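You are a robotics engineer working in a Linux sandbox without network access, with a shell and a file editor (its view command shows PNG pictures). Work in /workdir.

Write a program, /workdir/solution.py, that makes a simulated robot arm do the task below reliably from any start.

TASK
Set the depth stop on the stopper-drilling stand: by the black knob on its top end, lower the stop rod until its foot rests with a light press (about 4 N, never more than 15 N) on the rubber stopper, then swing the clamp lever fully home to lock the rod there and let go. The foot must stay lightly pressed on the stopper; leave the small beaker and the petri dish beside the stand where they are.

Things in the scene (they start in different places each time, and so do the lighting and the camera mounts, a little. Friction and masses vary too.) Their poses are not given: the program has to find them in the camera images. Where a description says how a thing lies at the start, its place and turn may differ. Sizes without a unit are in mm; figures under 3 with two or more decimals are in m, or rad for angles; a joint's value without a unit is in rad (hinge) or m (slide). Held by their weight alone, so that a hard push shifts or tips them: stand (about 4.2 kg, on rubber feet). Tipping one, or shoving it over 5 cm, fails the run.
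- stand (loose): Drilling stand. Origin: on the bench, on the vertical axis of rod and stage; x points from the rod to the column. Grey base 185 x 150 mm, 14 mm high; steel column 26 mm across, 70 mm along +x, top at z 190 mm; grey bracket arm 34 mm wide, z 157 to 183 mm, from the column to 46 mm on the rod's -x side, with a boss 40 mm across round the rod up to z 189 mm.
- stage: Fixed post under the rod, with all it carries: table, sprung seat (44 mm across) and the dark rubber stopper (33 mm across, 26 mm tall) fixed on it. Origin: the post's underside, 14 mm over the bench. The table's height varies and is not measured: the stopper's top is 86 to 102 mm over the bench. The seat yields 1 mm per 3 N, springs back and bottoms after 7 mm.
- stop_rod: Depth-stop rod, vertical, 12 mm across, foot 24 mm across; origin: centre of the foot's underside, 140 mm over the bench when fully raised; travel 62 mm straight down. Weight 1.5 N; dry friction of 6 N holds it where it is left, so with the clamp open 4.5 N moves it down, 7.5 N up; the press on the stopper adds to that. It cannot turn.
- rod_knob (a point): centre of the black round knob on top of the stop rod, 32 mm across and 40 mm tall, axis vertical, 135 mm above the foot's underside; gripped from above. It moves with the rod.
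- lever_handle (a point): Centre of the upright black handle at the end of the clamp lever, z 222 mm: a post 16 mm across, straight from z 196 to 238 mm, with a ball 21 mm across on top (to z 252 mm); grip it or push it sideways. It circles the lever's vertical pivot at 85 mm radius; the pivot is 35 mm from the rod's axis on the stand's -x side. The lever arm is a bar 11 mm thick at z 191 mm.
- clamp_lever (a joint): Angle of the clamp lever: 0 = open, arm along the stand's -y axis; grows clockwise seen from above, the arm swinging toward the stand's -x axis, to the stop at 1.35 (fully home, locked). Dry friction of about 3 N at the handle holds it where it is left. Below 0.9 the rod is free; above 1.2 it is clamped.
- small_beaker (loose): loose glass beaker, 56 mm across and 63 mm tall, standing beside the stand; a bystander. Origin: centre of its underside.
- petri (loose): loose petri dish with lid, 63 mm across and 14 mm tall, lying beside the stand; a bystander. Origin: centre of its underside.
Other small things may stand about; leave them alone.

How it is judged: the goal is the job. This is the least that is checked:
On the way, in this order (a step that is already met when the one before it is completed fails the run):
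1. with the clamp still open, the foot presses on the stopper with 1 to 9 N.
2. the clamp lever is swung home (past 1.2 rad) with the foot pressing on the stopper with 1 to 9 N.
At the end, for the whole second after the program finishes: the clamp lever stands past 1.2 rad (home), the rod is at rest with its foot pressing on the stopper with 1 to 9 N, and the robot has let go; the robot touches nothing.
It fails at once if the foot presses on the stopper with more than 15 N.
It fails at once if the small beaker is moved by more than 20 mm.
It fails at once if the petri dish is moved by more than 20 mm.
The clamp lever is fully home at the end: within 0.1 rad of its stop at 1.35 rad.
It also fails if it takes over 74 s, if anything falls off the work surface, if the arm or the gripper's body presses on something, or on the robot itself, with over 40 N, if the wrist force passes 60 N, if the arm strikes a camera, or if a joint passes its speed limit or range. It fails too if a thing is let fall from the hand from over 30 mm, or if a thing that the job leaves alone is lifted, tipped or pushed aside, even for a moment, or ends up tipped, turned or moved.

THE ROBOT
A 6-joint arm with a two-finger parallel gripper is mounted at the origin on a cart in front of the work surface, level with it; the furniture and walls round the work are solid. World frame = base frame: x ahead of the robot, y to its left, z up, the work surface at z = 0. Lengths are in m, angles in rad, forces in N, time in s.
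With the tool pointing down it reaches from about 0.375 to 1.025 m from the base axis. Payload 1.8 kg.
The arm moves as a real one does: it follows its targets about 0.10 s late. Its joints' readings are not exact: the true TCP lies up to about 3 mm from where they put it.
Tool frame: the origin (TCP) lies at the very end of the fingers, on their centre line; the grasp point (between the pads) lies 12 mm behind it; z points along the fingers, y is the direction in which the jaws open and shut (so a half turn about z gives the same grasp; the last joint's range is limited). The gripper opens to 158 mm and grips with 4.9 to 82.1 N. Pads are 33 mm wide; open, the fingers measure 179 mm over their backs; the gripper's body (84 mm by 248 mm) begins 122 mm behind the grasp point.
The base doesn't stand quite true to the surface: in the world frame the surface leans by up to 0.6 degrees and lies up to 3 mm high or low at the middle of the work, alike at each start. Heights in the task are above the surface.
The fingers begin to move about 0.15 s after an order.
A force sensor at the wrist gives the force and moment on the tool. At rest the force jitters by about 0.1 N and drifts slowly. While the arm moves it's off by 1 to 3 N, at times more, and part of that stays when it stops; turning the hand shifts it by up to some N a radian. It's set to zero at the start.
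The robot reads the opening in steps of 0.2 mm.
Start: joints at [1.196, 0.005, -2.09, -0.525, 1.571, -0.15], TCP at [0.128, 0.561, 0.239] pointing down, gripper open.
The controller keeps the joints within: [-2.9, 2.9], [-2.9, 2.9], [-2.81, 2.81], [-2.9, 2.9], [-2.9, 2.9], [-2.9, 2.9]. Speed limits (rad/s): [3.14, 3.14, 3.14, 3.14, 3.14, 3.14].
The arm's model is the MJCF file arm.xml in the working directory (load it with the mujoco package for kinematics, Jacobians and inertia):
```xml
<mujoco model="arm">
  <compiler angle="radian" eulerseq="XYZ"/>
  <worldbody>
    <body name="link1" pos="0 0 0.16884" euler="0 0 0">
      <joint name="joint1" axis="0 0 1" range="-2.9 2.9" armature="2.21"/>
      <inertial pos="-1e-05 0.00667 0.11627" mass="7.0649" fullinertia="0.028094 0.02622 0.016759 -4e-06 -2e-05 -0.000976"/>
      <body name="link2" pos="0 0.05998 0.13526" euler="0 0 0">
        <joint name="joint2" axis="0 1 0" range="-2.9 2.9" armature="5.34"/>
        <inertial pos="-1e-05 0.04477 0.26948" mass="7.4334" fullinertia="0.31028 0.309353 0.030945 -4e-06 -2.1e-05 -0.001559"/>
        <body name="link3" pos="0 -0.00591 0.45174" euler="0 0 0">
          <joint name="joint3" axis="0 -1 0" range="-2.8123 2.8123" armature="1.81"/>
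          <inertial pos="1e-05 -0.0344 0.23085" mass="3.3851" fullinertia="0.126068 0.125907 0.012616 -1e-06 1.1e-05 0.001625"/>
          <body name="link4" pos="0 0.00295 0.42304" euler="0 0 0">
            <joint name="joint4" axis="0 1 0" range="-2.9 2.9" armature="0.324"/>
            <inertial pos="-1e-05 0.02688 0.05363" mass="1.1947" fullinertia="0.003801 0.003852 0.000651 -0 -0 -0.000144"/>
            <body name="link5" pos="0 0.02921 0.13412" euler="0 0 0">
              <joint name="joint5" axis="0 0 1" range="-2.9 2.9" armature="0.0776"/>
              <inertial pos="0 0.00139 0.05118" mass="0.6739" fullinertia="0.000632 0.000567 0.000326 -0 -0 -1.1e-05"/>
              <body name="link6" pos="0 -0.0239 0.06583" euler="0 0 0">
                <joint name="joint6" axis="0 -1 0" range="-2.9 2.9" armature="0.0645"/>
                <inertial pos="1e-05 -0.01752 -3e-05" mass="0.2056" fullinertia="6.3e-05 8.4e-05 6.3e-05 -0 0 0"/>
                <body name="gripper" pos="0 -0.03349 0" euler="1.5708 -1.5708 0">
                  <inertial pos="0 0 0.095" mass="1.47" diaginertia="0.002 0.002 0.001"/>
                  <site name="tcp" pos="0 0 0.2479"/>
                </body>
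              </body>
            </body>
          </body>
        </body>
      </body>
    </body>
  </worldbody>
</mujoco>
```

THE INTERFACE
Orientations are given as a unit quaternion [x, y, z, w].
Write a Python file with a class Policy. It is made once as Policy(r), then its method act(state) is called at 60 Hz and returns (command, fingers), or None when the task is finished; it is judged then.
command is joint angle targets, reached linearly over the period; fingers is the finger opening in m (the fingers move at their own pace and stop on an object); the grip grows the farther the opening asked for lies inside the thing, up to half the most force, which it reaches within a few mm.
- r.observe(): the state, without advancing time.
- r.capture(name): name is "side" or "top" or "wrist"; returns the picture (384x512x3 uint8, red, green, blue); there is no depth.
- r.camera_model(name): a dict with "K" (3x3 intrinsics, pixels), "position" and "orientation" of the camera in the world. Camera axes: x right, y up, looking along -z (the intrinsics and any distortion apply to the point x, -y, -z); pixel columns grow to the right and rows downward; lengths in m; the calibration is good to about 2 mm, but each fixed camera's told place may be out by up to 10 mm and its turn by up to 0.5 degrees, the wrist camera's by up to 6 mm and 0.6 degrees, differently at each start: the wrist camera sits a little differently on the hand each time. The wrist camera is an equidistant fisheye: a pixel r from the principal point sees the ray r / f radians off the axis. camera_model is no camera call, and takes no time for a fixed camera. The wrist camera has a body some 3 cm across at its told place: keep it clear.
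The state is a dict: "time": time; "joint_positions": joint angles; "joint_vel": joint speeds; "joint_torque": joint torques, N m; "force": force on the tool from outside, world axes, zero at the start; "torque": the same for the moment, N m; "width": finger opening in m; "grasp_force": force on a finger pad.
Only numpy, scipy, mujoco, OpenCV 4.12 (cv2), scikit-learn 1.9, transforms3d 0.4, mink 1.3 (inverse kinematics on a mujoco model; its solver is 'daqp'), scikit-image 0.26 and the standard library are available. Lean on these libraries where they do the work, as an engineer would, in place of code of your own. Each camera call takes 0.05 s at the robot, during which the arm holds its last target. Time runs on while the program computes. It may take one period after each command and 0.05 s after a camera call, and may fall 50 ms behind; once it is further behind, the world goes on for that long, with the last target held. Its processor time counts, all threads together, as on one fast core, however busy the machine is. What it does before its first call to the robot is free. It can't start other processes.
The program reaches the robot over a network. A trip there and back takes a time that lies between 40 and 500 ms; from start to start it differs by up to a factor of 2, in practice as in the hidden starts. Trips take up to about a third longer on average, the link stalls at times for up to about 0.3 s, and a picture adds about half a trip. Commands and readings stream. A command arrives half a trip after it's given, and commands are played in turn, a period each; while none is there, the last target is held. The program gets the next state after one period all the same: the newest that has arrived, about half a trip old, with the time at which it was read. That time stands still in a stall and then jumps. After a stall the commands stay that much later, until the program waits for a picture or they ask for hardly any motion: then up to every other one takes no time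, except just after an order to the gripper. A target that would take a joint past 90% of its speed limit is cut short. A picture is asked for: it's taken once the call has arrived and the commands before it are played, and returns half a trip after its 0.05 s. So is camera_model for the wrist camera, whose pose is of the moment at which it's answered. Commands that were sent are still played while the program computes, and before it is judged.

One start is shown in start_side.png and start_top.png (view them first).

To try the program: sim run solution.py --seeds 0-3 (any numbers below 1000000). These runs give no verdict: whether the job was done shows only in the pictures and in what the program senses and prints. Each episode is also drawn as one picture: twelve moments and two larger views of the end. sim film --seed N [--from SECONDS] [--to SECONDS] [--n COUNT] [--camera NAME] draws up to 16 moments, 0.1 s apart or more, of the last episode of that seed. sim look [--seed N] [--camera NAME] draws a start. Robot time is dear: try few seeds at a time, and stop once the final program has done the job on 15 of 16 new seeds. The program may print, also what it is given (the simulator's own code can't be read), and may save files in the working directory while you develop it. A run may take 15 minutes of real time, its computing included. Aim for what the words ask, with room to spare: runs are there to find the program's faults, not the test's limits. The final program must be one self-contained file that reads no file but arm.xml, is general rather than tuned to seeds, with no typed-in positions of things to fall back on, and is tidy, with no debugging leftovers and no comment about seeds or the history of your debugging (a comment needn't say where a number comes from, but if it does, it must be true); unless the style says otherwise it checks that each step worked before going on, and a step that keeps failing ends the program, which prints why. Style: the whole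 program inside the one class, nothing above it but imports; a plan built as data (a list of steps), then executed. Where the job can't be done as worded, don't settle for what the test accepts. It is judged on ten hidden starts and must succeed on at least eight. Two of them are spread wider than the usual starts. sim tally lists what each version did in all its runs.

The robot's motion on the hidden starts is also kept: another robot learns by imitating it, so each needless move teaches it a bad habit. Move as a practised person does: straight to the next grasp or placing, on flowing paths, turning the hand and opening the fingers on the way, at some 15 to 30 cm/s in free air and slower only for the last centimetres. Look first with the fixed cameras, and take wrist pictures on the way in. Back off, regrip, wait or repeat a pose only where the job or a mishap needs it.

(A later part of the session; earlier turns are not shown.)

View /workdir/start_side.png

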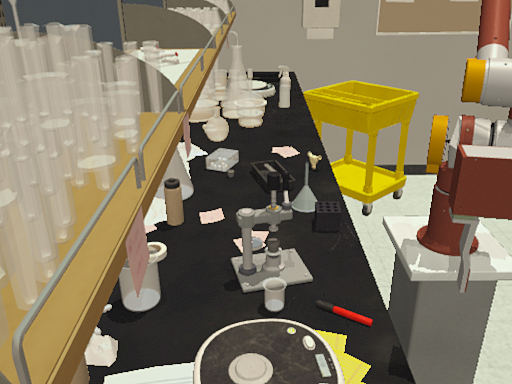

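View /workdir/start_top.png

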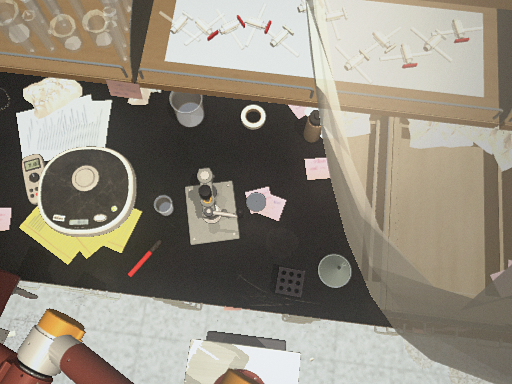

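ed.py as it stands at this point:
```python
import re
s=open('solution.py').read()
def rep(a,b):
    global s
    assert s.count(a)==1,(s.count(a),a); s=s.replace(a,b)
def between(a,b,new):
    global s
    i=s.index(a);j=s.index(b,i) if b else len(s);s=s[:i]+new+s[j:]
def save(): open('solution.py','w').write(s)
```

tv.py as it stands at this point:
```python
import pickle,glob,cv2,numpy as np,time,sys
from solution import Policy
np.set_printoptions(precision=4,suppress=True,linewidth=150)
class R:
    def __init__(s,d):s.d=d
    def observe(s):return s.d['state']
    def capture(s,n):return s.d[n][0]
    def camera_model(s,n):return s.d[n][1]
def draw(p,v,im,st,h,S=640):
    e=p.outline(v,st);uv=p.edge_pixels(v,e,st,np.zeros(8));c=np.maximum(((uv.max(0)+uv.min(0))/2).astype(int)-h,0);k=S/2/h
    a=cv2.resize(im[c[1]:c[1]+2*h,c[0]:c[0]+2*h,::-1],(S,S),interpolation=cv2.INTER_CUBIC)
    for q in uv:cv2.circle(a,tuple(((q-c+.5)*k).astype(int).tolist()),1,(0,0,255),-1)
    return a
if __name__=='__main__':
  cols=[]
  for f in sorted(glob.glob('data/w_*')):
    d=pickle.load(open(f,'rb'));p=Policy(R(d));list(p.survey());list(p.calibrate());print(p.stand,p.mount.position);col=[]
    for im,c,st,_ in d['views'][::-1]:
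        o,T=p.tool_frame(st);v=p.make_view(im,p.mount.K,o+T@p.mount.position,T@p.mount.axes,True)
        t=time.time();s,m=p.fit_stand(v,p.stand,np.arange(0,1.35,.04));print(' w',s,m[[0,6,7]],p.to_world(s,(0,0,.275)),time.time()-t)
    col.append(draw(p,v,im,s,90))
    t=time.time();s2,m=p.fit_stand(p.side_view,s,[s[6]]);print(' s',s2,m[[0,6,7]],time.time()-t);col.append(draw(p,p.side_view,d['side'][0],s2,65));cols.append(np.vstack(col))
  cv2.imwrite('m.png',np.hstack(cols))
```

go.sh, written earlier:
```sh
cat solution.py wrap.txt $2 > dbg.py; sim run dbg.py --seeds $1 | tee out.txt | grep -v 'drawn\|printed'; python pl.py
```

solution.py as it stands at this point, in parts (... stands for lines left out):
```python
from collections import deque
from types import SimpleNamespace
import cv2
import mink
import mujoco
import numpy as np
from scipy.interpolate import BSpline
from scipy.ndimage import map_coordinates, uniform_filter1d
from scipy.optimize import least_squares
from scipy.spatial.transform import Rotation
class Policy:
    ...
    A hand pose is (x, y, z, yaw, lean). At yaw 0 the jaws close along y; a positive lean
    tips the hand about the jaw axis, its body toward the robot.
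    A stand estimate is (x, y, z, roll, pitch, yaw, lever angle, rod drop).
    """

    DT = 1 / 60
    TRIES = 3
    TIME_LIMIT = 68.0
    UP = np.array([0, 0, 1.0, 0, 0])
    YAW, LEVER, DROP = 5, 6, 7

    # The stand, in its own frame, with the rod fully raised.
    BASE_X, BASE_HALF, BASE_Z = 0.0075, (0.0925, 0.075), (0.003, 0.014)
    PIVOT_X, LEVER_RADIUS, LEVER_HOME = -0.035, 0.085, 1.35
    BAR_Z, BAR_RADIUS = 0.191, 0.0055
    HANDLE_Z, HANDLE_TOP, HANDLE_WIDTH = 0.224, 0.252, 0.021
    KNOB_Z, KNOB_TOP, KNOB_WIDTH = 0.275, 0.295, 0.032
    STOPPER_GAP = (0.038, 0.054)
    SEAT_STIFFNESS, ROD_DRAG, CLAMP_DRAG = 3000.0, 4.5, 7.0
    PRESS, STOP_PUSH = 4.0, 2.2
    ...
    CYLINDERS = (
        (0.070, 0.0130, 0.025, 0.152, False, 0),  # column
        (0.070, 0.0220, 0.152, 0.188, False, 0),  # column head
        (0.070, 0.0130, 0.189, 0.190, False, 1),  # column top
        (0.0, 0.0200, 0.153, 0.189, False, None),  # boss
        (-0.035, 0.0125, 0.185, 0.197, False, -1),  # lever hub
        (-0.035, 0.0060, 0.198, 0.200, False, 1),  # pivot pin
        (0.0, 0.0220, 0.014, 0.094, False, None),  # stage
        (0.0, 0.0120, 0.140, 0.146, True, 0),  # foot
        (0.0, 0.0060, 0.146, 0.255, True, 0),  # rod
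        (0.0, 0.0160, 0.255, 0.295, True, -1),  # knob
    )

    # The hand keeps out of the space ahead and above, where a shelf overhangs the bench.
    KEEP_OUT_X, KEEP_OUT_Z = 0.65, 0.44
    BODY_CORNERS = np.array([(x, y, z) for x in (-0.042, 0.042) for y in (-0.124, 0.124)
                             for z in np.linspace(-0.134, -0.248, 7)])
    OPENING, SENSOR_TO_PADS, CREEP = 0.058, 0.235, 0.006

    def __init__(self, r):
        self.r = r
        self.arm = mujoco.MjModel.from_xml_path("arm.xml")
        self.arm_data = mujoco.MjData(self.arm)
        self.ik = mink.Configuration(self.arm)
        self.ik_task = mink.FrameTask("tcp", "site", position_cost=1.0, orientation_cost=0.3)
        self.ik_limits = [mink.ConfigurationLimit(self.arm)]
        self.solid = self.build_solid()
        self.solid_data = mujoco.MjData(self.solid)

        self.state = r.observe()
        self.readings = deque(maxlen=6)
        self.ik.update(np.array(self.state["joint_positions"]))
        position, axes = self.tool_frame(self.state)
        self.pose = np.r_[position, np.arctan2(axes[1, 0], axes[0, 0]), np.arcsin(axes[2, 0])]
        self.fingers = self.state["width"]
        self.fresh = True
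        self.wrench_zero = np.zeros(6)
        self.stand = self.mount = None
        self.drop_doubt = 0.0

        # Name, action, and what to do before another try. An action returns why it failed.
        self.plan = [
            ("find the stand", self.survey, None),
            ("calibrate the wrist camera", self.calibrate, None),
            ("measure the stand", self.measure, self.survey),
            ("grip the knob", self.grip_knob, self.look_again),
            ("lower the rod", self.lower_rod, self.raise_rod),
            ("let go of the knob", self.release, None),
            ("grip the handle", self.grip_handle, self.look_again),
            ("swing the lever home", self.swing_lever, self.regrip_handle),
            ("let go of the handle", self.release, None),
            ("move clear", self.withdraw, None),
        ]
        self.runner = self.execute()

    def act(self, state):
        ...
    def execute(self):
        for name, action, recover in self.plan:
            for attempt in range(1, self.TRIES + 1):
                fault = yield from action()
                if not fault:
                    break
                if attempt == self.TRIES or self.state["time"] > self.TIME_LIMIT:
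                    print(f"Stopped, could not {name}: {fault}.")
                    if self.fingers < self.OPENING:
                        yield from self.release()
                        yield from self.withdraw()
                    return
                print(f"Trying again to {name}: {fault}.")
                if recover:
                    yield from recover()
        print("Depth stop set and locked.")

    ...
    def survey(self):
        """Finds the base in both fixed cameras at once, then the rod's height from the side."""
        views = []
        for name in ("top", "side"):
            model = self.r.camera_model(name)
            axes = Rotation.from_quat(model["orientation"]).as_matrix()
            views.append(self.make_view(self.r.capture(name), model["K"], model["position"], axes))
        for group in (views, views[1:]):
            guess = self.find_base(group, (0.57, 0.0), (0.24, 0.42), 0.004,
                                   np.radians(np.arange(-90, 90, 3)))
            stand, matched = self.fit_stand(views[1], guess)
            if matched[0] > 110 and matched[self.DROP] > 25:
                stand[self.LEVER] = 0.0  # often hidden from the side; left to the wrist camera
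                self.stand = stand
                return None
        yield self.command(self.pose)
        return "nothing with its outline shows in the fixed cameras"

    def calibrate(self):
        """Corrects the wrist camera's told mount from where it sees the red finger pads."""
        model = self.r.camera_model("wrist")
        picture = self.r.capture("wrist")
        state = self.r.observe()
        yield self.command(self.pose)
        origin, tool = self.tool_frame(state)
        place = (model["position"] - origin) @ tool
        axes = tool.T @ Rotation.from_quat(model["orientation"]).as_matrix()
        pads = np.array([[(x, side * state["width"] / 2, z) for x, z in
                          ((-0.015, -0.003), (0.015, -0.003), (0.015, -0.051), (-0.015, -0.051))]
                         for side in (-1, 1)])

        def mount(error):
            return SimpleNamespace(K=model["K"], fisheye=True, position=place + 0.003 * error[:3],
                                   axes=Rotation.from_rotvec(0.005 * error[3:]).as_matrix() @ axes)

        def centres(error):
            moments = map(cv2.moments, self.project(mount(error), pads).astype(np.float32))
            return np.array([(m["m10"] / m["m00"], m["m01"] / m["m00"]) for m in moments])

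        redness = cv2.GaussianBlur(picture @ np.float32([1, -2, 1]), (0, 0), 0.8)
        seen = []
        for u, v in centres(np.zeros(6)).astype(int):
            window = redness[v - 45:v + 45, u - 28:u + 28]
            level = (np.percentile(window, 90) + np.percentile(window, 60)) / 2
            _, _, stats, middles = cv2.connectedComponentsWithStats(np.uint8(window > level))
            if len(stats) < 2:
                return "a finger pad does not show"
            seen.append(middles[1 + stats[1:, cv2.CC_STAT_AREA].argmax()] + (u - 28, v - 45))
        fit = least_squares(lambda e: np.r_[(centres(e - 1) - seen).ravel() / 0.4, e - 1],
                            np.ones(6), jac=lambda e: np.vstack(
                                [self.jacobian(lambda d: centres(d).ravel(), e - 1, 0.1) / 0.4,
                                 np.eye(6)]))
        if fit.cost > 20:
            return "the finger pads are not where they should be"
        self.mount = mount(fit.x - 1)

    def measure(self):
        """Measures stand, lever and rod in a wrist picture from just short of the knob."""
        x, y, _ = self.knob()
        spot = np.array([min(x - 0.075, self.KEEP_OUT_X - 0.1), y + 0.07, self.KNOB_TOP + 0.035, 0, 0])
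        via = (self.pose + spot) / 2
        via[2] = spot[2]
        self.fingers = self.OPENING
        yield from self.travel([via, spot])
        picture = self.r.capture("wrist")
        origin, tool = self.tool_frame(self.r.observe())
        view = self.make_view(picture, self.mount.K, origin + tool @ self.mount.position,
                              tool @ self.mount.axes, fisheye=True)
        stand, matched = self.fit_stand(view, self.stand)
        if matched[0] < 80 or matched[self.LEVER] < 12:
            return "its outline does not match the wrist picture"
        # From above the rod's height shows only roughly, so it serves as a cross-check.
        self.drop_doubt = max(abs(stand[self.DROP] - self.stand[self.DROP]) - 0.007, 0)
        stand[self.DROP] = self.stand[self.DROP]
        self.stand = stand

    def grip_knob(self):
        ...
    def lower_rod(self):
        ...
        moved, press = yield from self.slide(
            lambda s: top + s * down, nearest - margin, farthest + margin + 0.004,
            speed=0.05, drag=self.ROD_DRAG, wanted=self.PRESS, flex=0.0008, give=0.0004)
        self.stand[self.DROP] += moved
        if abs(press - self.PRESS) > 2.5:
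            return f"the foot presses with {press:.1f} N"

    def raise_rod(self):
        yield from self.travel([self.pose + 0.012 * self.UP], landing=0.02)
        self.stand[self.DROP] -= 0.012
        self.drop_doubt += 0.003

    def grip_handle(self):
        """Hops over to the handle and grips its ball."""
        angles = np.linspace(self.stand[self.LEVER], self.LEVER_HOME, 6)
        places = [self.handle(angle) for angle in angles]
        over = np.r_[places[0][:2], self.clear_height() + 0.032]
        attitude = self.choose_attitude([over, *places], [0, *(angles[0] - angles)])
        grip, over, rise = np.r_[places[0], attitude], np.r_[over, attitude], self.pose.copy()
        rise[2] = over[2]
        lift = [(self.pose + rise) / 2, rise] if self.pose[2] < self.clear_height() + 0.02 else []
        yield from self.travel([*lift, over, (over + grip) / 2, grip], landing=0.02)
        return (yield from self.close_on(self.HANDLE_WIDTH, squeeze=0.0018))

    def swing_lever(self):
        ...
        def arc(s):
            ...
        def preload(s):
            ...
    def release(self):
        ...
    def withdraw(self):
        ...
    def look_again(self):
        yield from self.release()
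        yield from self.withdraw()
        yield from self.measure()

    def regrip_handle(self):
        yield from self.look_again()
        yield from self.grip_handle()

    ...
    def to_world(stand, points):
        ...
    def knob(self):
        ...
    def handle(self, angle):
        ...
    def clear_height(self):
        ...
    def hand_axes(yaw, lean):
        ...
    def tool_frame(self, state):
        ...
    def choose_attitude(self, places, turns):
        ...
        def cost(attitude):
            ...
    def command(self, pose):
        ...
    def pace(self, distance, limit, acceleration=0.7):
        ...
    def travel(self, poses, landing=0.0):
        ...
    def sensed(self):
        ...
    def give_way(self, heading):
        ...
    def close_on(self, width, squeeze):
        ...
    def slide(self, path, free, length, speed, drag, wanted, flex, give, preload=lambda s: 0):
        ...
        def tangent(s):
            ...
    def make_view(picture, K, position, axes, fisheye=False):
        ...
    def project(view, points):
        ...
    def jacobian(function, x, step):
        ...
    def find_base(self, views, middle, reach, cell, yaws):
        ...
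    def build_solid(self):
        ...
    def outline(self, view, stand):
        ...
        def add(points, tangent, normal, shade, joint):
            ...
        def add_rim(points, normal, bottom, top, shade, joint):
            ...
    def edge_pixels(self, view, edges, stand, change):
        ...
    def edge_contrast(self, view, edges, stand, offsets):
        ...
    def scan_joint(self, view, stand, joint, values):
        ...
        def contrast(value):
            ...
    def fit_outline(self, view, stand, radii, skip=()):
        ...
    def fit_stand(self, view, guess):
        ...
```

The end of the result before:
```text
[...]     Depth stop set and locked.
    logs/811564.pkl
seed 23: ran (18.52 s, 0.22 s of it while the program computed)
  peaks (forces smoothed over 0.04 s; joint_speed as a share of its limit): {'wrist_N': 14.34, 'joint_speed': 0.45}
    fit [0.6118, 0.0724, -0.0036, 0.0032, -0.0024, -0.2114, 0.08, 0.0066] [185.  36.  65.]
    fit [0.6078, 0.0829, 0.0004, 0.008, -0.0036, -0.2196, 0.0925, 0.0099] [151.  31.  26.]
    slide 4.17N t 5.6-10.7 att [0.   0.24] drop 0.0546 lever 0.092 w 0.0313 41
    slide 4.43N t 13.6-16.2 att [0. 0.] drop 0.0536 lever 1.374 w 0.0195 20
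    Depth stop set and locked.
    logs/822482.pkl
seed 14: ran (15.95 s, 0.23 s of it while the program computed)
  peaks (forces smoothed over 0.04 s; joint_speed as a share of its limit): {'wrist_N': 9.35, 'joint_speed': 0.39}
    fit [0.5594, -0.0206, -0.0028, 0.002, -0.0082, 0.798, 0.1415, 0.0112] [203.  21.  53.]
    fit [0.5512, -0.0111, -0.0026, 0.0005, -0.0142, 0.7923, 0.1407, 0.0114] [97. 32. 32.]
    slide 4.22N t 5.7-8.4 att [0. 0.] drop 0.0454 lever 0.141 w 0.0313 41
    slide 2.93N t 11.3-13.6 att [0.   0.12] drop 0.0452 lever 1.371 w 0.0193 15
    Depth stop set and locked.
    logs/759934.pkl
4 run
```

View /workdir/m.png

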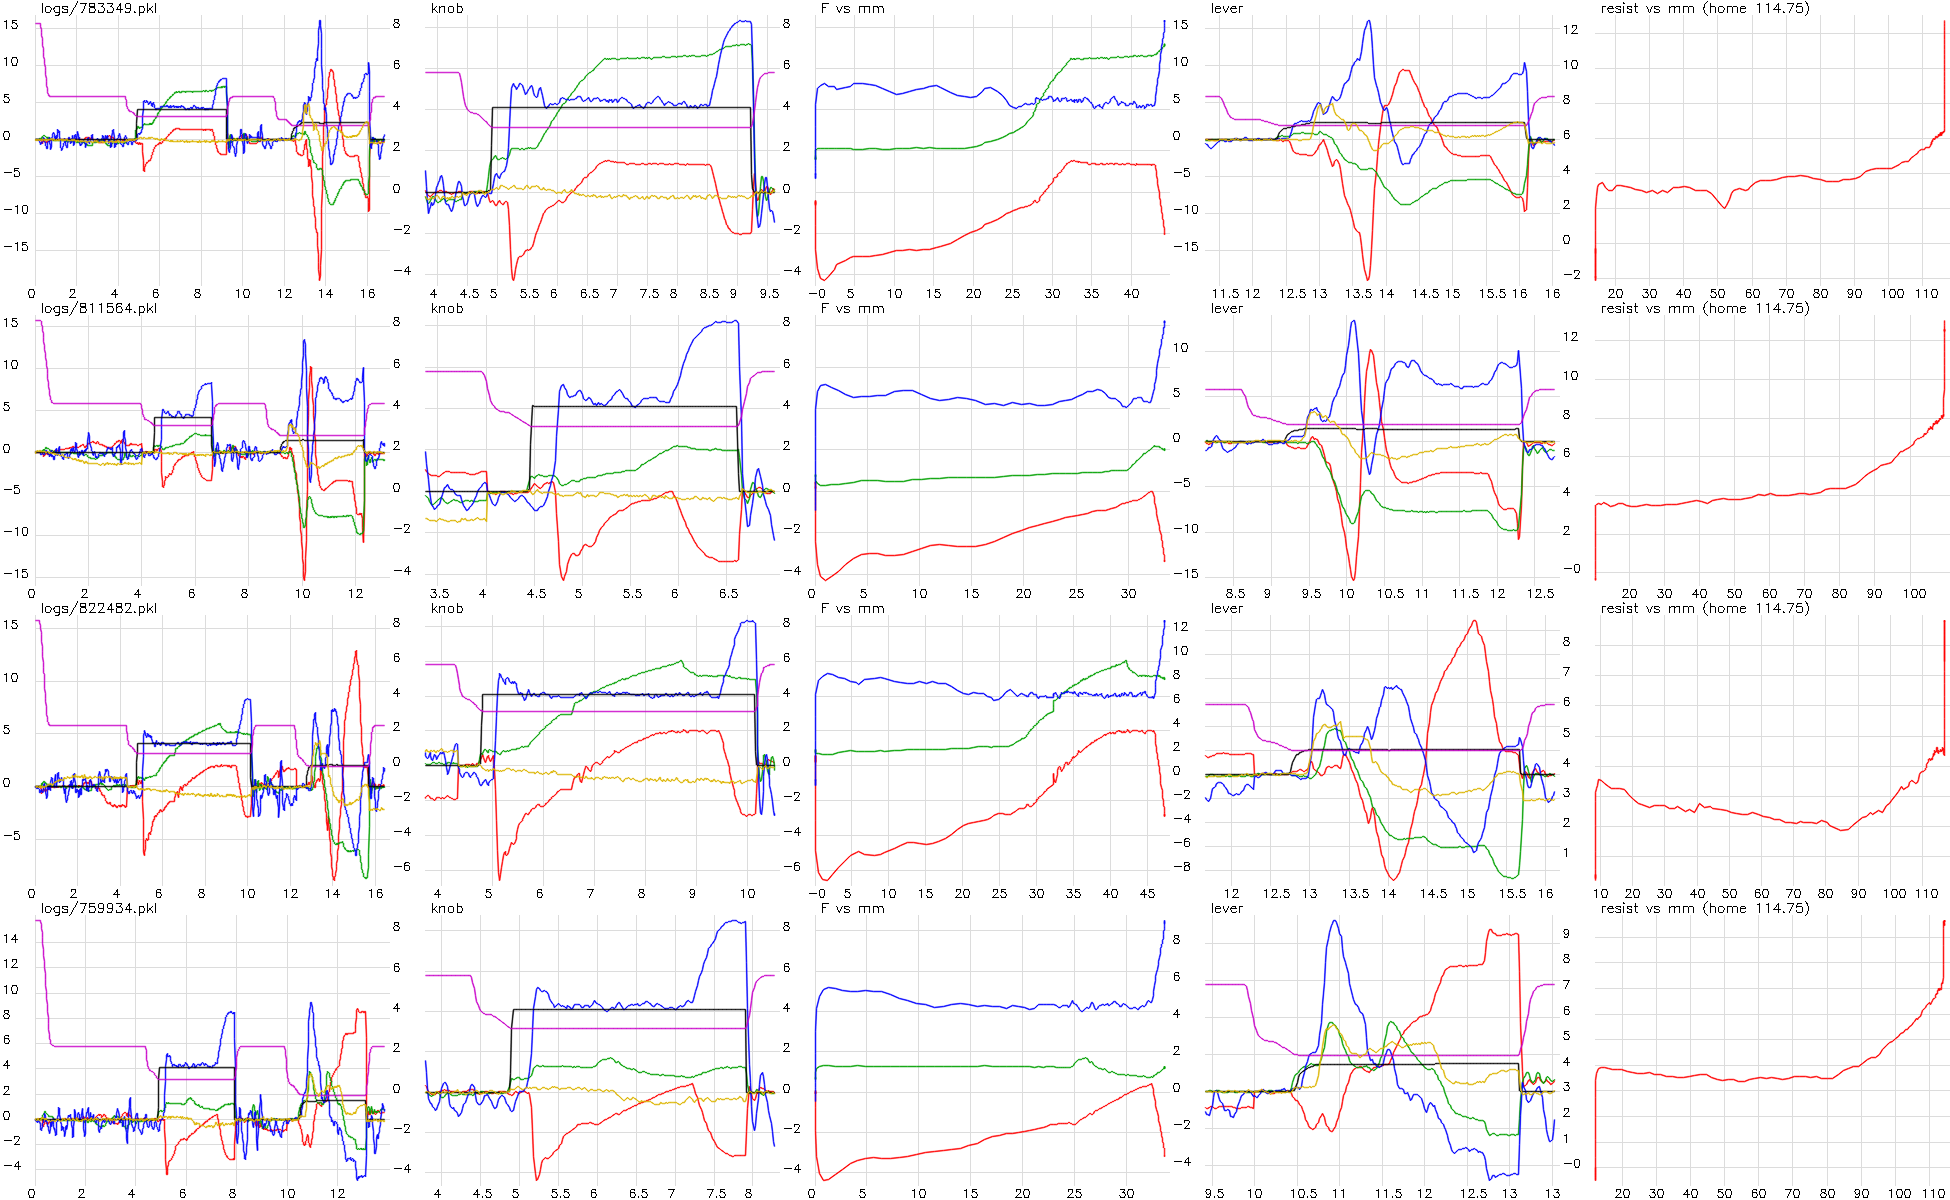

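```bash
cd /workdir; cat > e9.py <<'E'
from ed import *
rep('"""Finds the base in both fixed cameras at once, then the rod\'s height from the side."""','"""Finds the base in the fixed cameras; the side view confirms it and gives the rod\'s height."""')
between("        for group in (views","    def calibrate",'''        best, best_match = None, 180
        for group in (views[1:], views[:1], views):
            guess = self.find_base(group, *self.SEARCH_AREA, 0.004, np.radians(np.arange(-90, 90, 3)))
            stand, matched = self.fit_stand(views[1], guess)
            if matched.sum() > best_match and matched[self.DROP] > 25:
                best, best_match = stand, matched.sum()
            if best_match > 235:
                break
        yield self.command(self.pose)
        if best is None:
            return "nothing with its outline shows in the fixed cameras"
        best[self.LEVER] = 0.0  # often hidden from the side; left to the wrist camera
        self.stand = best

''')
rep("    # The hand keeps out","    SEARCH_AREA = (0.57, 0.0), (0.24, 0.42)  # middle and half size of the bench within reach\n    # The hand keeps out")
between("        fit = least_squares","    def measure",'''
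        def misfit(error):
            return np.r_[(centres(error) - seen).ravel() / 0.4, error]

        fit = least_squares(misfit, np.zeros(6), jac=lambda error: self.jacobian(misfit, error, 0.1))
        if fit.cost > 20:
            return "the finger pads are not where they should be"
        self.mount = mount(fit.x)

''')
between("            for attempt in range",'        print("Depth stop set','''            fault = yield from action()
            for _ in range(self.RETRIES):
                if not fault or self.state["time"] > self.TIME_LIMIT:
                    break
                print(f"Trying again to {name}: {fault}.")
                fault = (yield from recover()) if recover else None
                fault = fault or (yield from action())
            if fault:
                print(f"Stopped, could not {name}: {fault}.")
                if self.fingers < self.OPENING:
                    yield from self.release()
                    yield from self.withdraw()
                return
''')
rep("TRIES = 3","RETRIES = 2")
rep("TIME_LIMIT = 68.0","TIME_LIMIT = 62.0")
rep("        yield from self.measure()\n","        return (yield from self.measure())\n")
rep("        yield from self.look_again()\n        yield from self.grip_handle()\n","        return (yield from self.look_again()) or (yield from self.grip_handle())\n")
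rep("spot = np.array([min(x - 0.075, self.KEEP_OUT_X - 0.1), y + 0.07, self.KNOB_TOP + 0.035, 0, 0])","spot = np.array([min(x - 0.075, self.KEEP_OUT_X - 0.1), y + self.view_offset,\n                         self.KNOB_TOP + 0.035, 0, 0])")
rep('''            return "its outline does''','''            self.view_offset += 0.03
            return "its outline does''')
rep("matched[0] < 80","matched[0] < 75")
rep("        self.drop_doubt = 0.0\n","        self.drop_doubt, self.view_offset = 0.0, 0.07\n")
save()
E
python e9.py
for s in $(seq 60 159); do for c in top side; do p=$(sim look --seed $s --camera $c | awk '{print $2}'); mv $p looks/${c}_$s.png; done; done
for s in $(seq 0 99); do p=$(sim look --seed $s --camera wrist | awk '{print $2}'); mv $p looks/wrist_$s.png; done
sed -i 's/range(60)/range(160)/; s/if s<8/if 0/' cal.py; python cal.py
cat > tv5.py <<'E'
from tv import *
import solution
from scipy.spatial.transform import Rotation as Ro
d=pickle.load(open(sorted(glob.glob('data/g*'))[0],'rb'));L=pickle.load(open('looks.pkl','rb'));rng=np.random.default_rng(1)
def run(g):
    try:
        while 1:next(g)
    except StopIteration as e:return e.value
ls=solution.least_squares;cost=[]
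def l2(*a,**k):r=ls(*a,**k);cost.append(r.cost);return r
solution.least_squares=l2;M=[]
for s in range(100):
    e=dict(d);e['wrist']=(cv2.imread(f'looks/wrist_{s}.png')[...,::-1].copy(),d['wrist'][1]);p=Policy(R(e));f=run(p.calibrate())
    if f:print(s,f)
    else:M.append(p.mount.position)
print('mount',np.mean(M,0),np.min(M,0),np.max(M,0),np.sort(cost)[-5:])
class P(Policy):
    def fit_stand(s,v,g):
        o=super().fit_stand(v,g);s.all.append((o[0].copy(),o[1]));s.v=v;return o
good=[];bad=[];S=[];ims=[]
for k,e in L.items():
    r=[]
    for t in range(2):
        f={'state':d['state']}
        for n in('top','side'):
            c=dict(e[n][1]);c['position']=c['position']+t*rng.uniform(-.007,.007,3);c['orientation']=(Ro.from_rotvec(t*rng.uniform(-.005,.005,3))*Ro.from_quat(c['orientation'])).as_quat();f[n]=(e[n][0],c)
        p=P(R(f));p.all=[];x=run(p.survey())
        if x:print(k,t,x,[(a,b[[0,6,7]]) for a,b in p.all]);continue
        r.append(p.stand)
        for a,b in p.all:(good if np.abs(a-p.stand)[[0,1]].max()<.015 and abs(a[5]-p.stand[5])<.1 else bad).append((round(b.sum()),round(b[7]),k))
    if len(r)==2 and (abs(r[0]-r[1])[[0,1,5,7]]>[.03,.03,.05,.002]).any():print('differs',k,*r)
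    S+=r
    if k>=60 and not x:ims.append(draw(p,p.v,e['side'][0],p.stand,65,200)[:,40:160])
print('good',sorted(good)[:10]);print('bad',sorted(bad)[::-1][:12],len(bad));print(np.min(S,0),np.max(S,0))
cv2.imwrite('m2.png',np.vstack([np.hstack(ims[i*16:i*16+16]) for i in range(6)]))
E
python tv5.py
```

View /workdir/m2.png

```text
mount [ 0.0761  0.021  -0.2264] [ 0.0709  0.0164 -0.231 ] [ 0.081   0.0251 -0.222 ] [4.0158 4.2132 4.3409 4.6831 5.0722]
good [(189, 42, 99), (189, 42, 99), (189, 42, 99), (197, 44, 99), (197, 44, 99), (197, 44, 99), (209, 34, 135), (209, 34, 135), (209, 34, 135), (210, 54, 142)]
bad [(84, 39, 60), (84, 38, 60), (84, 14, 35), (79, 12, 144), (78, 11, 35), (77, 25, 70), (74, 24, 103), (67, 13, 103), (56, 10, 144)] 9
[ 0.446  -0.2257 -0.0121 -0.0011 -0.0174 -0.7104  0.     -0.0017] [0.6172 0.2358 0.0208 0.0092 0.0105 0.9556 0.     0.0141]
```

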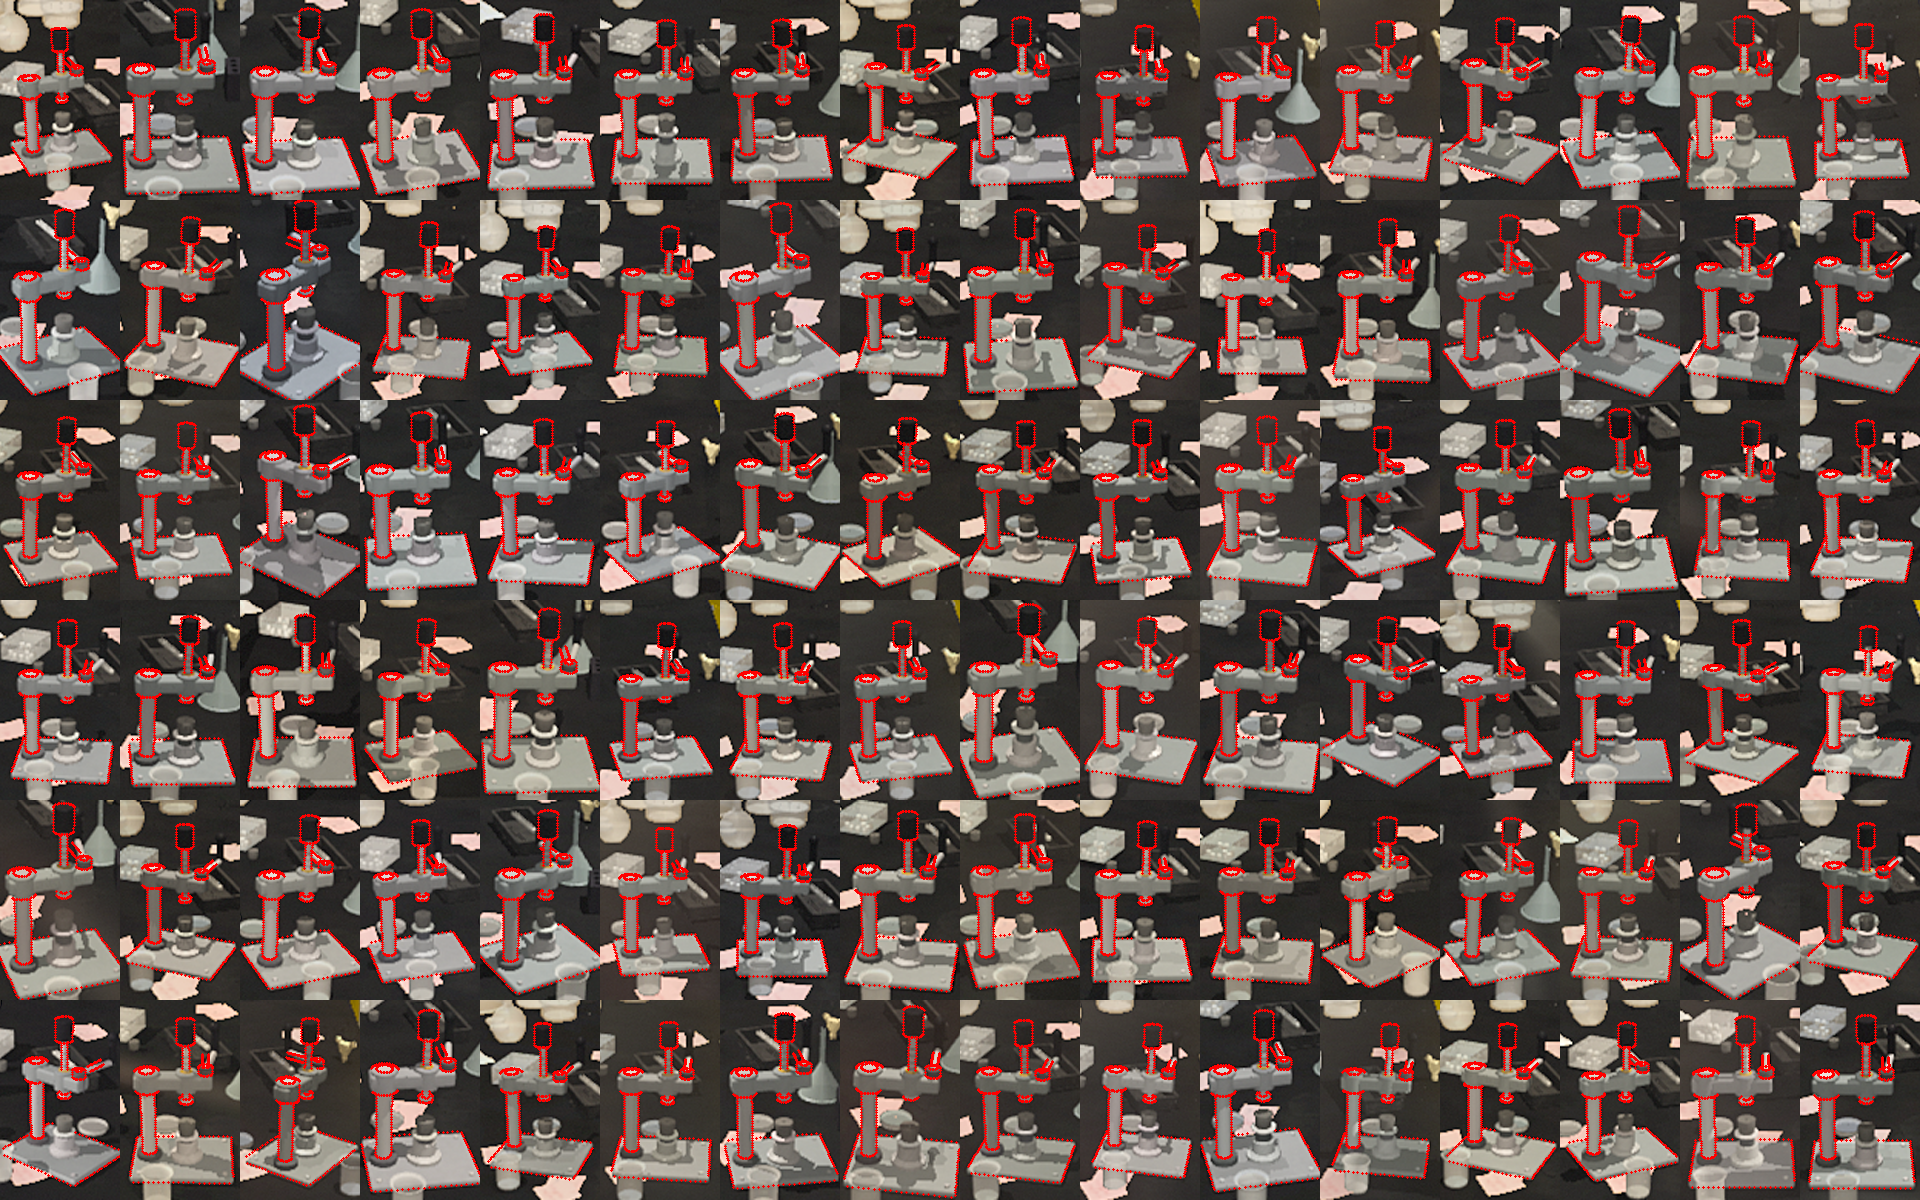

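```bash
cd /workdir; sed -i 's/None, 180$/None, 165/; s/matched\[self.DROP\] > 25/matched[self.DROP] > 22/' solution.py
cat > probe.txt <<'E'
    def tweak(s,p):
        def probe():
            for _ in range(300):yield s.command(s.pose)
            yield from s.close_on(s.KNOB_WIDTH,.005);z=s.sensed()[0][2]
            for i in range(200):
                yield s.command(s.pose-s.UP*.0015/60)
                if i%10==0:print('probe mm %.2f Fz %.1f'%((z-s.sensed()[0][2])*1e3,s.sensed()[1][2]))
                if z-s.sensed()[0][2]>.0004:break
            return 'injected'
        def once(a,b):
            n=[]
            def g():
                n.append(1);return (yield from (a if len(n)==1 else b)())
            return g
        def bad(a):
            def g():
                yield from a();return 'injected'
            return g
        p[3]=(p[3][0],once(bad(s.grip_knob),s.grip_knob),p[3][2])
        p[7]=(p[7][0],once(bad(s.swing_lever),s.swing_lever),p[7][2])
        return p[:6]+[('probe',once(probe,s.lower_rod),s.raise_rod),p[5]]+p[6:]
E
sh go.sh 78 probe.txt
cat > tv6.py <<'E'
from tv import *
d=pickle.load(open(sorted(glob.glob('data/g*'))[0],'rb'))
class P(Policy):
    def close_on(s,*a,**k):yield s.command(s.pose)
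    def slide(s,path,free,length,**k):
        for x in np.linspace(0,length,60):yield s.command(path(x))
        return length,4
for x,y,w in[(.62,0,0),(.63,-.2,.4),(.6,.1,.9),(.57,0,.95),(.62,.2,-.9),(.56,0,.3),(.43,0,0),(.43,-.2,-.9),(.44,.1,.5),(.45,-.25,.3)]:
    p=P(R(d));list(p.calibrate());p.stand=np.array([x,y,0,0,0,w,0,0.]);p.fit_stand=lambda v,g:(g.copy(),np.ones(8)*200);Q=[];A=[]
    for f in(p.measure,p.grip_knob,p.lower_rod,p.grip_handle,p.swing_lever,p.withdraw):Q+=[c[0] for c in f()];A.append(p.pose[3:])
    Q=np.array(Q);pts=[]
    for q in Q:o,T=p.tool_frame(dict(joint_positions=q));pts.append(o+np.vstack([p.BODY_CORNERS,p.mount.position+.017*np.eye(3),[.05,0,-.27],[0,-.05,-.27]])@T.T)
    pts=np.vstack(pts);print(x,y,w,'att',A[1],A[3],'maxx above .455: %.3f'%pts[pts[:,2]>.455,0].max(),'|q|',abs(Q).max(0).round(2),'vel %.2f'%(abs(np.diff(Q,axis=0)).max()*60))
E
python tv6.py
```

```text
seed 78: ran (46.93 s, 0.79 s of it while the program computed)
  peaks (forces smoothed over 0.04 s; joint_speed as a share of its limit): {'wrist_N': 16.57, 'joint_speed': 0.41}
    fit [0.5447, 0.2128, -0.0069, 0.0029, -0.0038, 0.8199, 0.2457, 0.011] [133.  18.  60.]
    fit [0.5447, 0.2128, -0.0069, 0.0029, -0.0038, 0.8199, 0.2457, 0.011] [133.  18.  60.]
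    fit [0.5447, 0.2128, -0.0069, 0.0029, -0.0038, 0.8199, 0.2457, 0.011] [133.  18.  60.]
    fit [0.5491, 0.2131, -0.0011, 0.002, -0.0134, 0.8318, 0.2634, 0.0116] [111.  32.  32.]
    Trying again to grip the knob: injected.
    fit [0.5481, 0.2135, -0.0015, 0.0018, -0.0129, 0.8338, 0.267, 0.0118] [114.  31.  30.]
    slide 3.94N t 10.0-12.6 att [0. 0.] drop 0.0445 lever 0.267 w 0.0313 41
    probe mm -0.00 Fz 1.0
    probe mm -0.00 Fz 1.0
    probe mm -0.00 Fz 1.0
    probe mm -0.00 Fz 0.9
    probe mm 0.00 Fz 1.4
    probe mm -0.00 Fz 1.4
    probe mm 0.01 Fz 1.5
    probe mm 0.00 Fz 2.0
    probe mm 0.01 Fz 2.4
    probe mm 0.01 Fz 3.6
    probe mm 0.02 Fz 4.0
    probe mm 0.02 Fz 4.6
    probe mm 0.03 Fz 5.3
    probe mm 0.03 Fz 5.9
    probe mm 0.04 Fz 6.5
    probe mm 0.04 Fz 7.1
    probe mm 0.05 Fz 7.8
    probe mm 0.05 Fz 8.2
    probe mm 0.09 Fz 8.5
    probe mm 0.14 Fz 8.6
    Trying again to probe: injected.
    slide 11.92N t 22.4-25.5 att [0. 0.] drop 0.0403 lever 0.267 w 0.0313 41
    Trying again to probe: the foot presses with 11.9 N.
    slide 4.16N t 25.9-33.0 att [0. 0.] drop 0.0410 lever 0.267 w 0.0313 41
    slide 2.73N t 36.0-38.1 att [0.   0.12] drop 0.0364 lever 1.354 w 0.0193 14
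    Trying again to swing the lever home: injected.
    fit [0.5479, 0.216, -0.002, 0.0034, -0.0136, 0.8411, 1.2962, 0.0455] [128.  36.  37.]
    slide 4.59N t 43.5-44.6 att [0. 0.] drop 0.0348 lever 1.333 w 0.0193 13
    Depth stop set and locked.
    logs/820246.pkl
1 run
0.62 0 0 att [0.  0.3] [0.   0.18] maxx above .455: 0.644 |q| [1.2  0.35 2.35 1.12 1.63 1.45] vel 1.90
0.63 -0.2 0.4 att [0.   0.36] [0.   0.36] maxx above .455: 0.645 |q| [1.2  0.51 2.3  1.19 1.79 1.07] vel 1.93
0.6 0.1 0.9 att [0.   0.24] [0.   0.42] maxx above .455: 0.651 |q| [1.2  0.28 2.36 1.32 1.62 1.61] vel 1.89
0.57 0 0.95 att [0.   0.12] [0.  0.3] maxx above .455: 0.643 |q| [1.2  0.42 2.35 1.08 1.66 1.32] vel 1.79
0.62 0.2 -0.9 att [0.  0.3] [0.   0.24] maxx above .455: 0.666 |q| [1.2  0.17 2.36 1.1  1.57 2.  ] vel 1.99
0.56 0 0.3 att [0.   0.06] [0. 0.] maxx above .455: 0.647 |q| [1.2  0.43 2.37 0.7  1.58 1.25] vel 1.79
0.43 0 0 att [0. 0.] [0. 0.] maxx above .455: 0.525 |q| [1.2  0.8  2.58 0.54 1.57 1.23] vel 1.97
0.43 -0.2 -0.9 att [0. 0.] [0. 0.] maxx above .455: 0.525 |q| [1.2  0.85 2.52 0.58 1.57 0.99] vel 1.93
0.44 0.1 0.5 att [0. 0.] [0. 0.] maxx above .455: 0.545 |q| [1.2  0.7  2.54 0.56 1.57 1.39] vel 1.86
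0.45 -0.25 0.3 att [0. 0.] [0. 0.] maxx above .455: 0.545 |q| [1.2  0.84 2.38 0.6  1.57 0.81] vel 1.64
```

```bash
cd /workdir; cat > t7.py <<'E'
import pickle,sys,numpy as np
np.set_printoptions(precision=2,suppress=True,linewidth=170,floatmode='fixed')
d=pickle.load(open('logs/%s.pkl'%sys.argv[1],'rb'));L=d['log'];print(d['marks'])
st=[f for f in d['fits'] if f[0].fisheye][0][2];pv=st[:2]-.035*np.array([np.cos(st[5]),np.sin(st[5])])+.22*np.array([st[4],-st[3]])
def pol(p):
    r=p-pv;return (st[5]-np.arctan2(r[:,0],-r[:,1]))*85,np.linalg.norm(r,axis=1)*1e3,r/np.linalg.norm(r,axis=1)[:,None]
k=L;a,ra,r=pol(k[:,1:3]);c,rc,_=pol(k[:,9:11]);res=r[:,0]*k[:,25]-r[:,1]*k[:,24]+k[:,27]/.085;fr=(r*k[:,24:26]).sum(1)
S=[i for n,i in d['marks'] if n.startswith('swing')]
for i in [*range(S[0]+60,S[0]+175,3),*range(S[-1],S[-1]+95,4)]:print(i,np.array([c[i],a[i],res[i]]),'rad',np.array([rc[i],ra[i],fr[i],k[i,26]]),k[i,7:9]*[1e3,1])
P=[i for n,i in d['marks'] if n=='probe']
if P:
  for i in range(P[1]-30,P[2],12):print(i,(L[i,[11,3]]-L[P[0],3])*1e3,L[i,26].round(1))
E
python t7.py 820246
```

```text
[('find the stand', 0), ('calibrate the wrist camera', 1), ('measure the stand', 2), ('grip the knob', 134), ('grip the knob', 381), ('lower the rod', 514), ('let go of the knob', 671), ('probe', 686), ('probe', 1260), ('probe', 1469), ('let go of the knob', 1896), ('grip the handle', 1911), ('swing the lever home', 2076), ('swing the lever home', 2504), ('let go of the handle', 2565), ('move clear', 2580)]
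2136 [106.51  91.80   4.34] rad [84.26 85.65  3.42 -0.15] [19.29 13.83]
2139 [108.78  95.64   4.67] rad [84.13 85.51  3.44  0.12] [19.29 13.84]
2142 [110.62  98.94   5.13] rad [84.03 85.39  3.50  0.05] [19.29 13.84]
2145 [112.10 101.73   5.45] rad [83.95 85.28  3.59 -0.49] [19.29 13.85]
2148 [113.26 104.04   5.56] rad [83.89 85.19  3.57 -0.26] [19.29 13.85]
2151 [114.17 105.93   6.01] rad [83.85 85.12  3.71 -1.09] [19.29 13.85]
2154 [114.86 107.45   6.17] rad [83.81 85.06  3.65 -0.75] [19.29 13.85]
2157 [115.39 108.65   6.34] rad [83.79 85.01  3.65 -0.66] [19.29 13.85]
2160 [115.79 109.57   6.42] rad [83.77 84.98  3.68 -0.85] [19.29 13.85]
2163 [116.08 110.31   6.60] rad [83.76 84.95  3.69 -0.87] [19.29 13.85]
2166 [116.36 110.85   6.64] rad [83.76 84.93  3.70 -0.70] [19.29 13.85]
2169 [116.64 111.28   6.80] rad [83.75 84.91  3.72 -0.64] [19.29 13.85]
2172 [116.91 111.60   6.87] rad [83.75 84.90  3.70 -0.73] [19.29 13.85]
2175 [117.17 111.89   6.99] rad [83.75 84.89  3.68 -0.77] [19.29 13.85]
2178 [117.44 112.16   6.86] rad [83.74 84.88  3.66 -0.78] [19.29 13.85]
2181 [117.70 112.41   6.95] rad [83.74 84.86  3.63 -0.59] [19.29 13.85]
2184 [117.98 112.66   6.89] rad [83.74 84.85  3.53 -0.14] [19.29 13.85]
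2187 [118.27 112.92   6.85] rad [83.73 84.85  3.54 -0.35] [19.29 13.85]
2190 [118.55 113.15   7.27] rad [83.73 84.84  3.38 -0.68] [19.29 13.84]
2193 [118.64 113.27   8.92] rad [83.73 84.83  2.79 -1.70] [19.29 13.87]
2196 [118.64 113.48   9.71] rad [83.73 84.80  2.40 -2.23] [19.29 13.89]
2199 [118.64 113.77   9.64] rad [83.73 84.75  2.55 -1.89] [19.29 13.89]
2202 [118.03 113.91   9.42] rad [83.84 84.73  2.52 -1.85] [19.29 13.89]
2205 [116.24 113.96   9.64] rad [84.20 84.73  2.49 -1.89] [19.29 13.89]
2208 [114.47 113.97   9.62] rad [84.59 84.72  2.48 -1.85] [19.29 13.89]
2211 [113.88 113.96   9.65] rad [84.73 84.72  2.51 -2.02] [19.29 13.88]
2214 [113.88 113.96   9.65] rad [84.73 84.72  2.48 -1.98] [19.29 13.89]
2217 [113.88 116.66   1.19] rad [84.73 81.71  0.11  0.81] [24.07  0.00]
2220 [113.88 117.38  -0.47] rad [84.73 81.64 -1.41 -0.14] [35.58  0.00]
2223 [113.88 116.08   0.18] rad [84.73 83.05 -0.35 -0.55] [42.30  0.00]
2226 [113.88 116.08   0.18] rad [84.73 83.05 -0.35 -0.55] [42.30  0.00]
2229 [113.88 116.08   0.18] rad [84.73 83.05 -0.35 -0.55] [42.30  0.00]
2232 [113.88 116.62   0.68] rad [84.73 83.58  0.08 -0.71] [57.52  0.00]
2235 [113.88 116.27   0.29] rad [84.73 83.29 -0.59 -0.41] [57.88  0.00]
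2238 [113.88 115.52   0.30] rad [84.73 83.36 -0.82 -0.23] [57.88  0.00]
2241 [113.88 115.27   0.50] rad [84.73 83.85 -0.56 -0.23] [58.06  0.00]
2244 [113.88 115.58   0.38] rad [84.73 84.19 -0.78 -0.41] [58.06  0.00]
2247 [113.88 115.93   0.40] rad [84.73 85.21 -0.79 -1.06] [58.06  0.00]
2250 [113.88 116.10   0.48] rad [84.73 85.63 -0.46 -1.67] [58.06  0.00]
2504 [109.28 107.54   1.01] rad [84.48 86.71  5.15  2.60] [19.29  9.87]
2508 [110.31 107.54   1.07] rad [84.14 86.72  5.12  2.59] [19.29 11.15]
2512 [111.35 107.54   1.08] rad [83.80 86.72  5.12  2.89] [19.29 12.23]
2516 [112.42 107.57   2.24] rad [83.46 86.75  4.95  3.66] [19.29 12.59]
2520 [113.50 107.60   3.83] rad [83.14 86.76  4.87  5.13] [19.29 12.65]
2524 [114.59 107.63   5.59] rad [82.83 86.76  5.12  6.31] [19.29 12.65]
2528 [115.69 107.71   6.45] rad [82.54 86.74  5.00  7.64] [19.29 12.65]
2532 [116.68 108.34   6.32] rad [82.35 86.69  5.57  7.93] [19.29 12.68]
2536 [117.30 109.08   6.53] rad [82.44 86.65  6.32  7.90] [19.29 12.70]
2540 [117.80 109.87   6.50] rad [82.54 86.60  6.80  7.48] [19.29 12.74]
2544 [118.23 110.55   6.77] rad [82.64 86.56  6.78  6.64] [19.29 12.73]
2548 [118.65 111.13   6.70] rad [82.74 86.54  6.51  6.33] [19.29 12.74]
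2552 [119.07 111.61   6.80] rad [82.82 86.52  6.15  5.72] [19.29 12.74]
2556 [119.19 111.79  10.02] rad [82.85 86.52  4.58  2.96] [19.29 12.77]
2560 [119.19 112.10  12.05] rad [82.85 86.48  3.51  1.26] [19.29 12.78]
2564 [119.19 112.44  11.52] rad [82.85 86.41  3.49  1.49] [19.29 12.78]
2568 [115.74 112.47  11.92] rad [84.57 86.42  3.28  1.18] [19.29 12.79]
2572 [112.43 112.47  11.83] rad [86.42 86.41  3.26  1.14] [19.29 12.79]
2576 [112.43 112.47  11.73] rad [86.42 86.41  3.18  1.22] [19.29 12.77]
2580 [112.43 113.87   2.58] rad [86.42 85.14  1.61  1.89] [24.07  0.00]
2584 [112.43 115.41  -0.34] rad [86.42 85.08 -0.26 -1.07] [40.00  0.00]
2588 [112.43 113.98   0.63] rad [86.42 84.97  0.31  0.18] [53.28  0.00]
2592 [112.43 114.64   0.07] rad [86.42 84.82 -0.19  1.03] [56.82  0.00]
2596 [112.43 115.58   0.32] rad [86.42 86.24  0.23 -0.81] [57.70  0.00]
1230 [-4.35 -0.27] 8.6
1242 [-2.27 -0.32] 8.8
1254 [ 7.19 -0.31] 6.1
1266 [6.88 4.60] -6.9
1278 [5.68 5.30] -7.4
1290 [4.48 5.30] -7.4
1302 [3.28 5.30] -7.3
1314 [2.08 5.30] -6.5
1326 [1.53 5.22] 4.4
1338 [1.53 4.94] 4.4
1350 [1.53 4.92] 4.3
1362 [1.49 4.93] 4.2
1374 [1.17 4.92] 4.4
1386 [0.76 4.87] 4.3
1398 [0.43 4.64] 4.6
1410 [-0.08  4.09] 4.6
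1422 [-0.57  3.56] 4.6
1434 [-0.97  3.05] 4.4
1446 [-0.82  2.69] 4.4
1458 [7.86 2.69] 4.5
```

```bash
cd /workdir; cat > e10.py <<'E'
from ed import *
between("    def raise_rod","    def grip_handle",'''    def raise_rod(self):
        bottom = self.sensed()[0][2]
        yield from self.travel([self.pose + 0.012 * self.UP], landing=0.02)
        for _ in range(45):
            yield self.command(self.pose)
        self.stand[self.DROP] -= self.sensed()[0][2] - bottom
        self.drop_doubt += 0.003

''')
save()
E
python e10.py; cat > after.txt <<'E'
    def tweak(s,p):
        def after():
            for w in WAITS:
                for _ in range(w):yield s.command(s.pose)
                im=s.r.capture('wrist');st=s.r.observe();o,T=s.tool_frame(st)
                v=s.make_view(im,s.mount.K,o+T@s.mount.position,T@s.mount.axes,True);a,m=Base.fit_stand(s,v,s.stand);s.fits.append((v,s.stand,a))
                print('after t %.1f lever %.3f (%d) moved mm'%(st['time'],a[6],m[6]),((a-s.stand)[:2]*1e3).round(1),'dyaw %.3f'%(a[5]-s.stand[5]))
        def back():
            yield from s.travel([s.pose+np.r_[-.05*s.hand_axes(s.pose[3],0)[:2,0],.02,0,0]])
        return p+[('back',back,None),('after',after,None)]
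WAITS=(20,50,150)
E
sh go.sh 78,1,4 after.txt | grep -v fit
```

```text
seed 78: ran (20.5 s, 0.89 s of it while the program computed)
  peaks (forces smoothed over 0.04 s; joint_speed as a share of its limit): {'wrist_N': 9.12, 'joint_speed': 0.41}
    slide 3.79N t 5.6-8.2 att [0. 0.] drop 0.0446 lever 0.263 w 0.0313 41
    slide 1.93N t 11.2-13.0 att [0.   0.12] drop 0.0445 lever 1.360 w 0.0193 14
    after t 15.2 lever 1.289 (17) moved mm [2.7 2.2] dyaw 0.006
    after t 16.3 lever 1.289 (16) moved mm [2.5 1.9] dyaw 0.006
    after t 19.0 lever 1.289 (17) moved mm [2.6 2. ] dyaw 0.006
    Depth stop set and locked.
    logs/820246.pkl
seed 1: ran (21.76 s, 0.57 s of it while the program computed)
  peaks (forces smoothed over 0.04 s; joint_speed as a share of its limit): {'wrist_N': 9.27, 'joint_speed': 0.43}
    slide 4.07N t 5.5-9.0 att [0. 0.] drop 0.0501 lever 0.101 w 0.0313 41
    slide 3.94N t 12.0-14.2 att [0. 0.] drop 0.0490 lever 1.363 w 0.0193 15
    after t 16.4 lever 1.340 (16) moved mm [2.1 3.1] dyaw 0.002
    after t 17.5 lever 1.340 (16) moved mm [1.9 3.2] dyaw 0.003
    after t 20.3 lever 1.341 (16) moved mm [1.9 3.3] dyaw 0.003
    Depth stop set and locked.
    logs/787992.pkl
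seed 4: ran (22.91 s, 0.93 s of it while the program computed)
  peaks (forces smoothed over 0.04 s; joint_speed as a share of its limit): {'wrist_N': 16.37, 'joint_speed': 0.45}
    slide 3.88N t 6.7-10.0 att [0.   0.12] drop 0.0485 lever 0.299 w 0.0313 41
    slide 3.50N t 13.0-15.3 att [0. 0.] drop 0.0464 lever 1.373 w 0.0193 17
    after t 17.6 lever 1.310 (14) moved mm [3.2 2.8] dyaw -0.006
    after t 18.7 lever 1.309 (9) moved mm [3.  2.8] dyaw -0.007
    after t 21.5 lever 1.310 (10) moved mm [3.1 2.8] dyaw -0.007
    Depth stop set and locked.
    logs/819366.pkl
3 run
```

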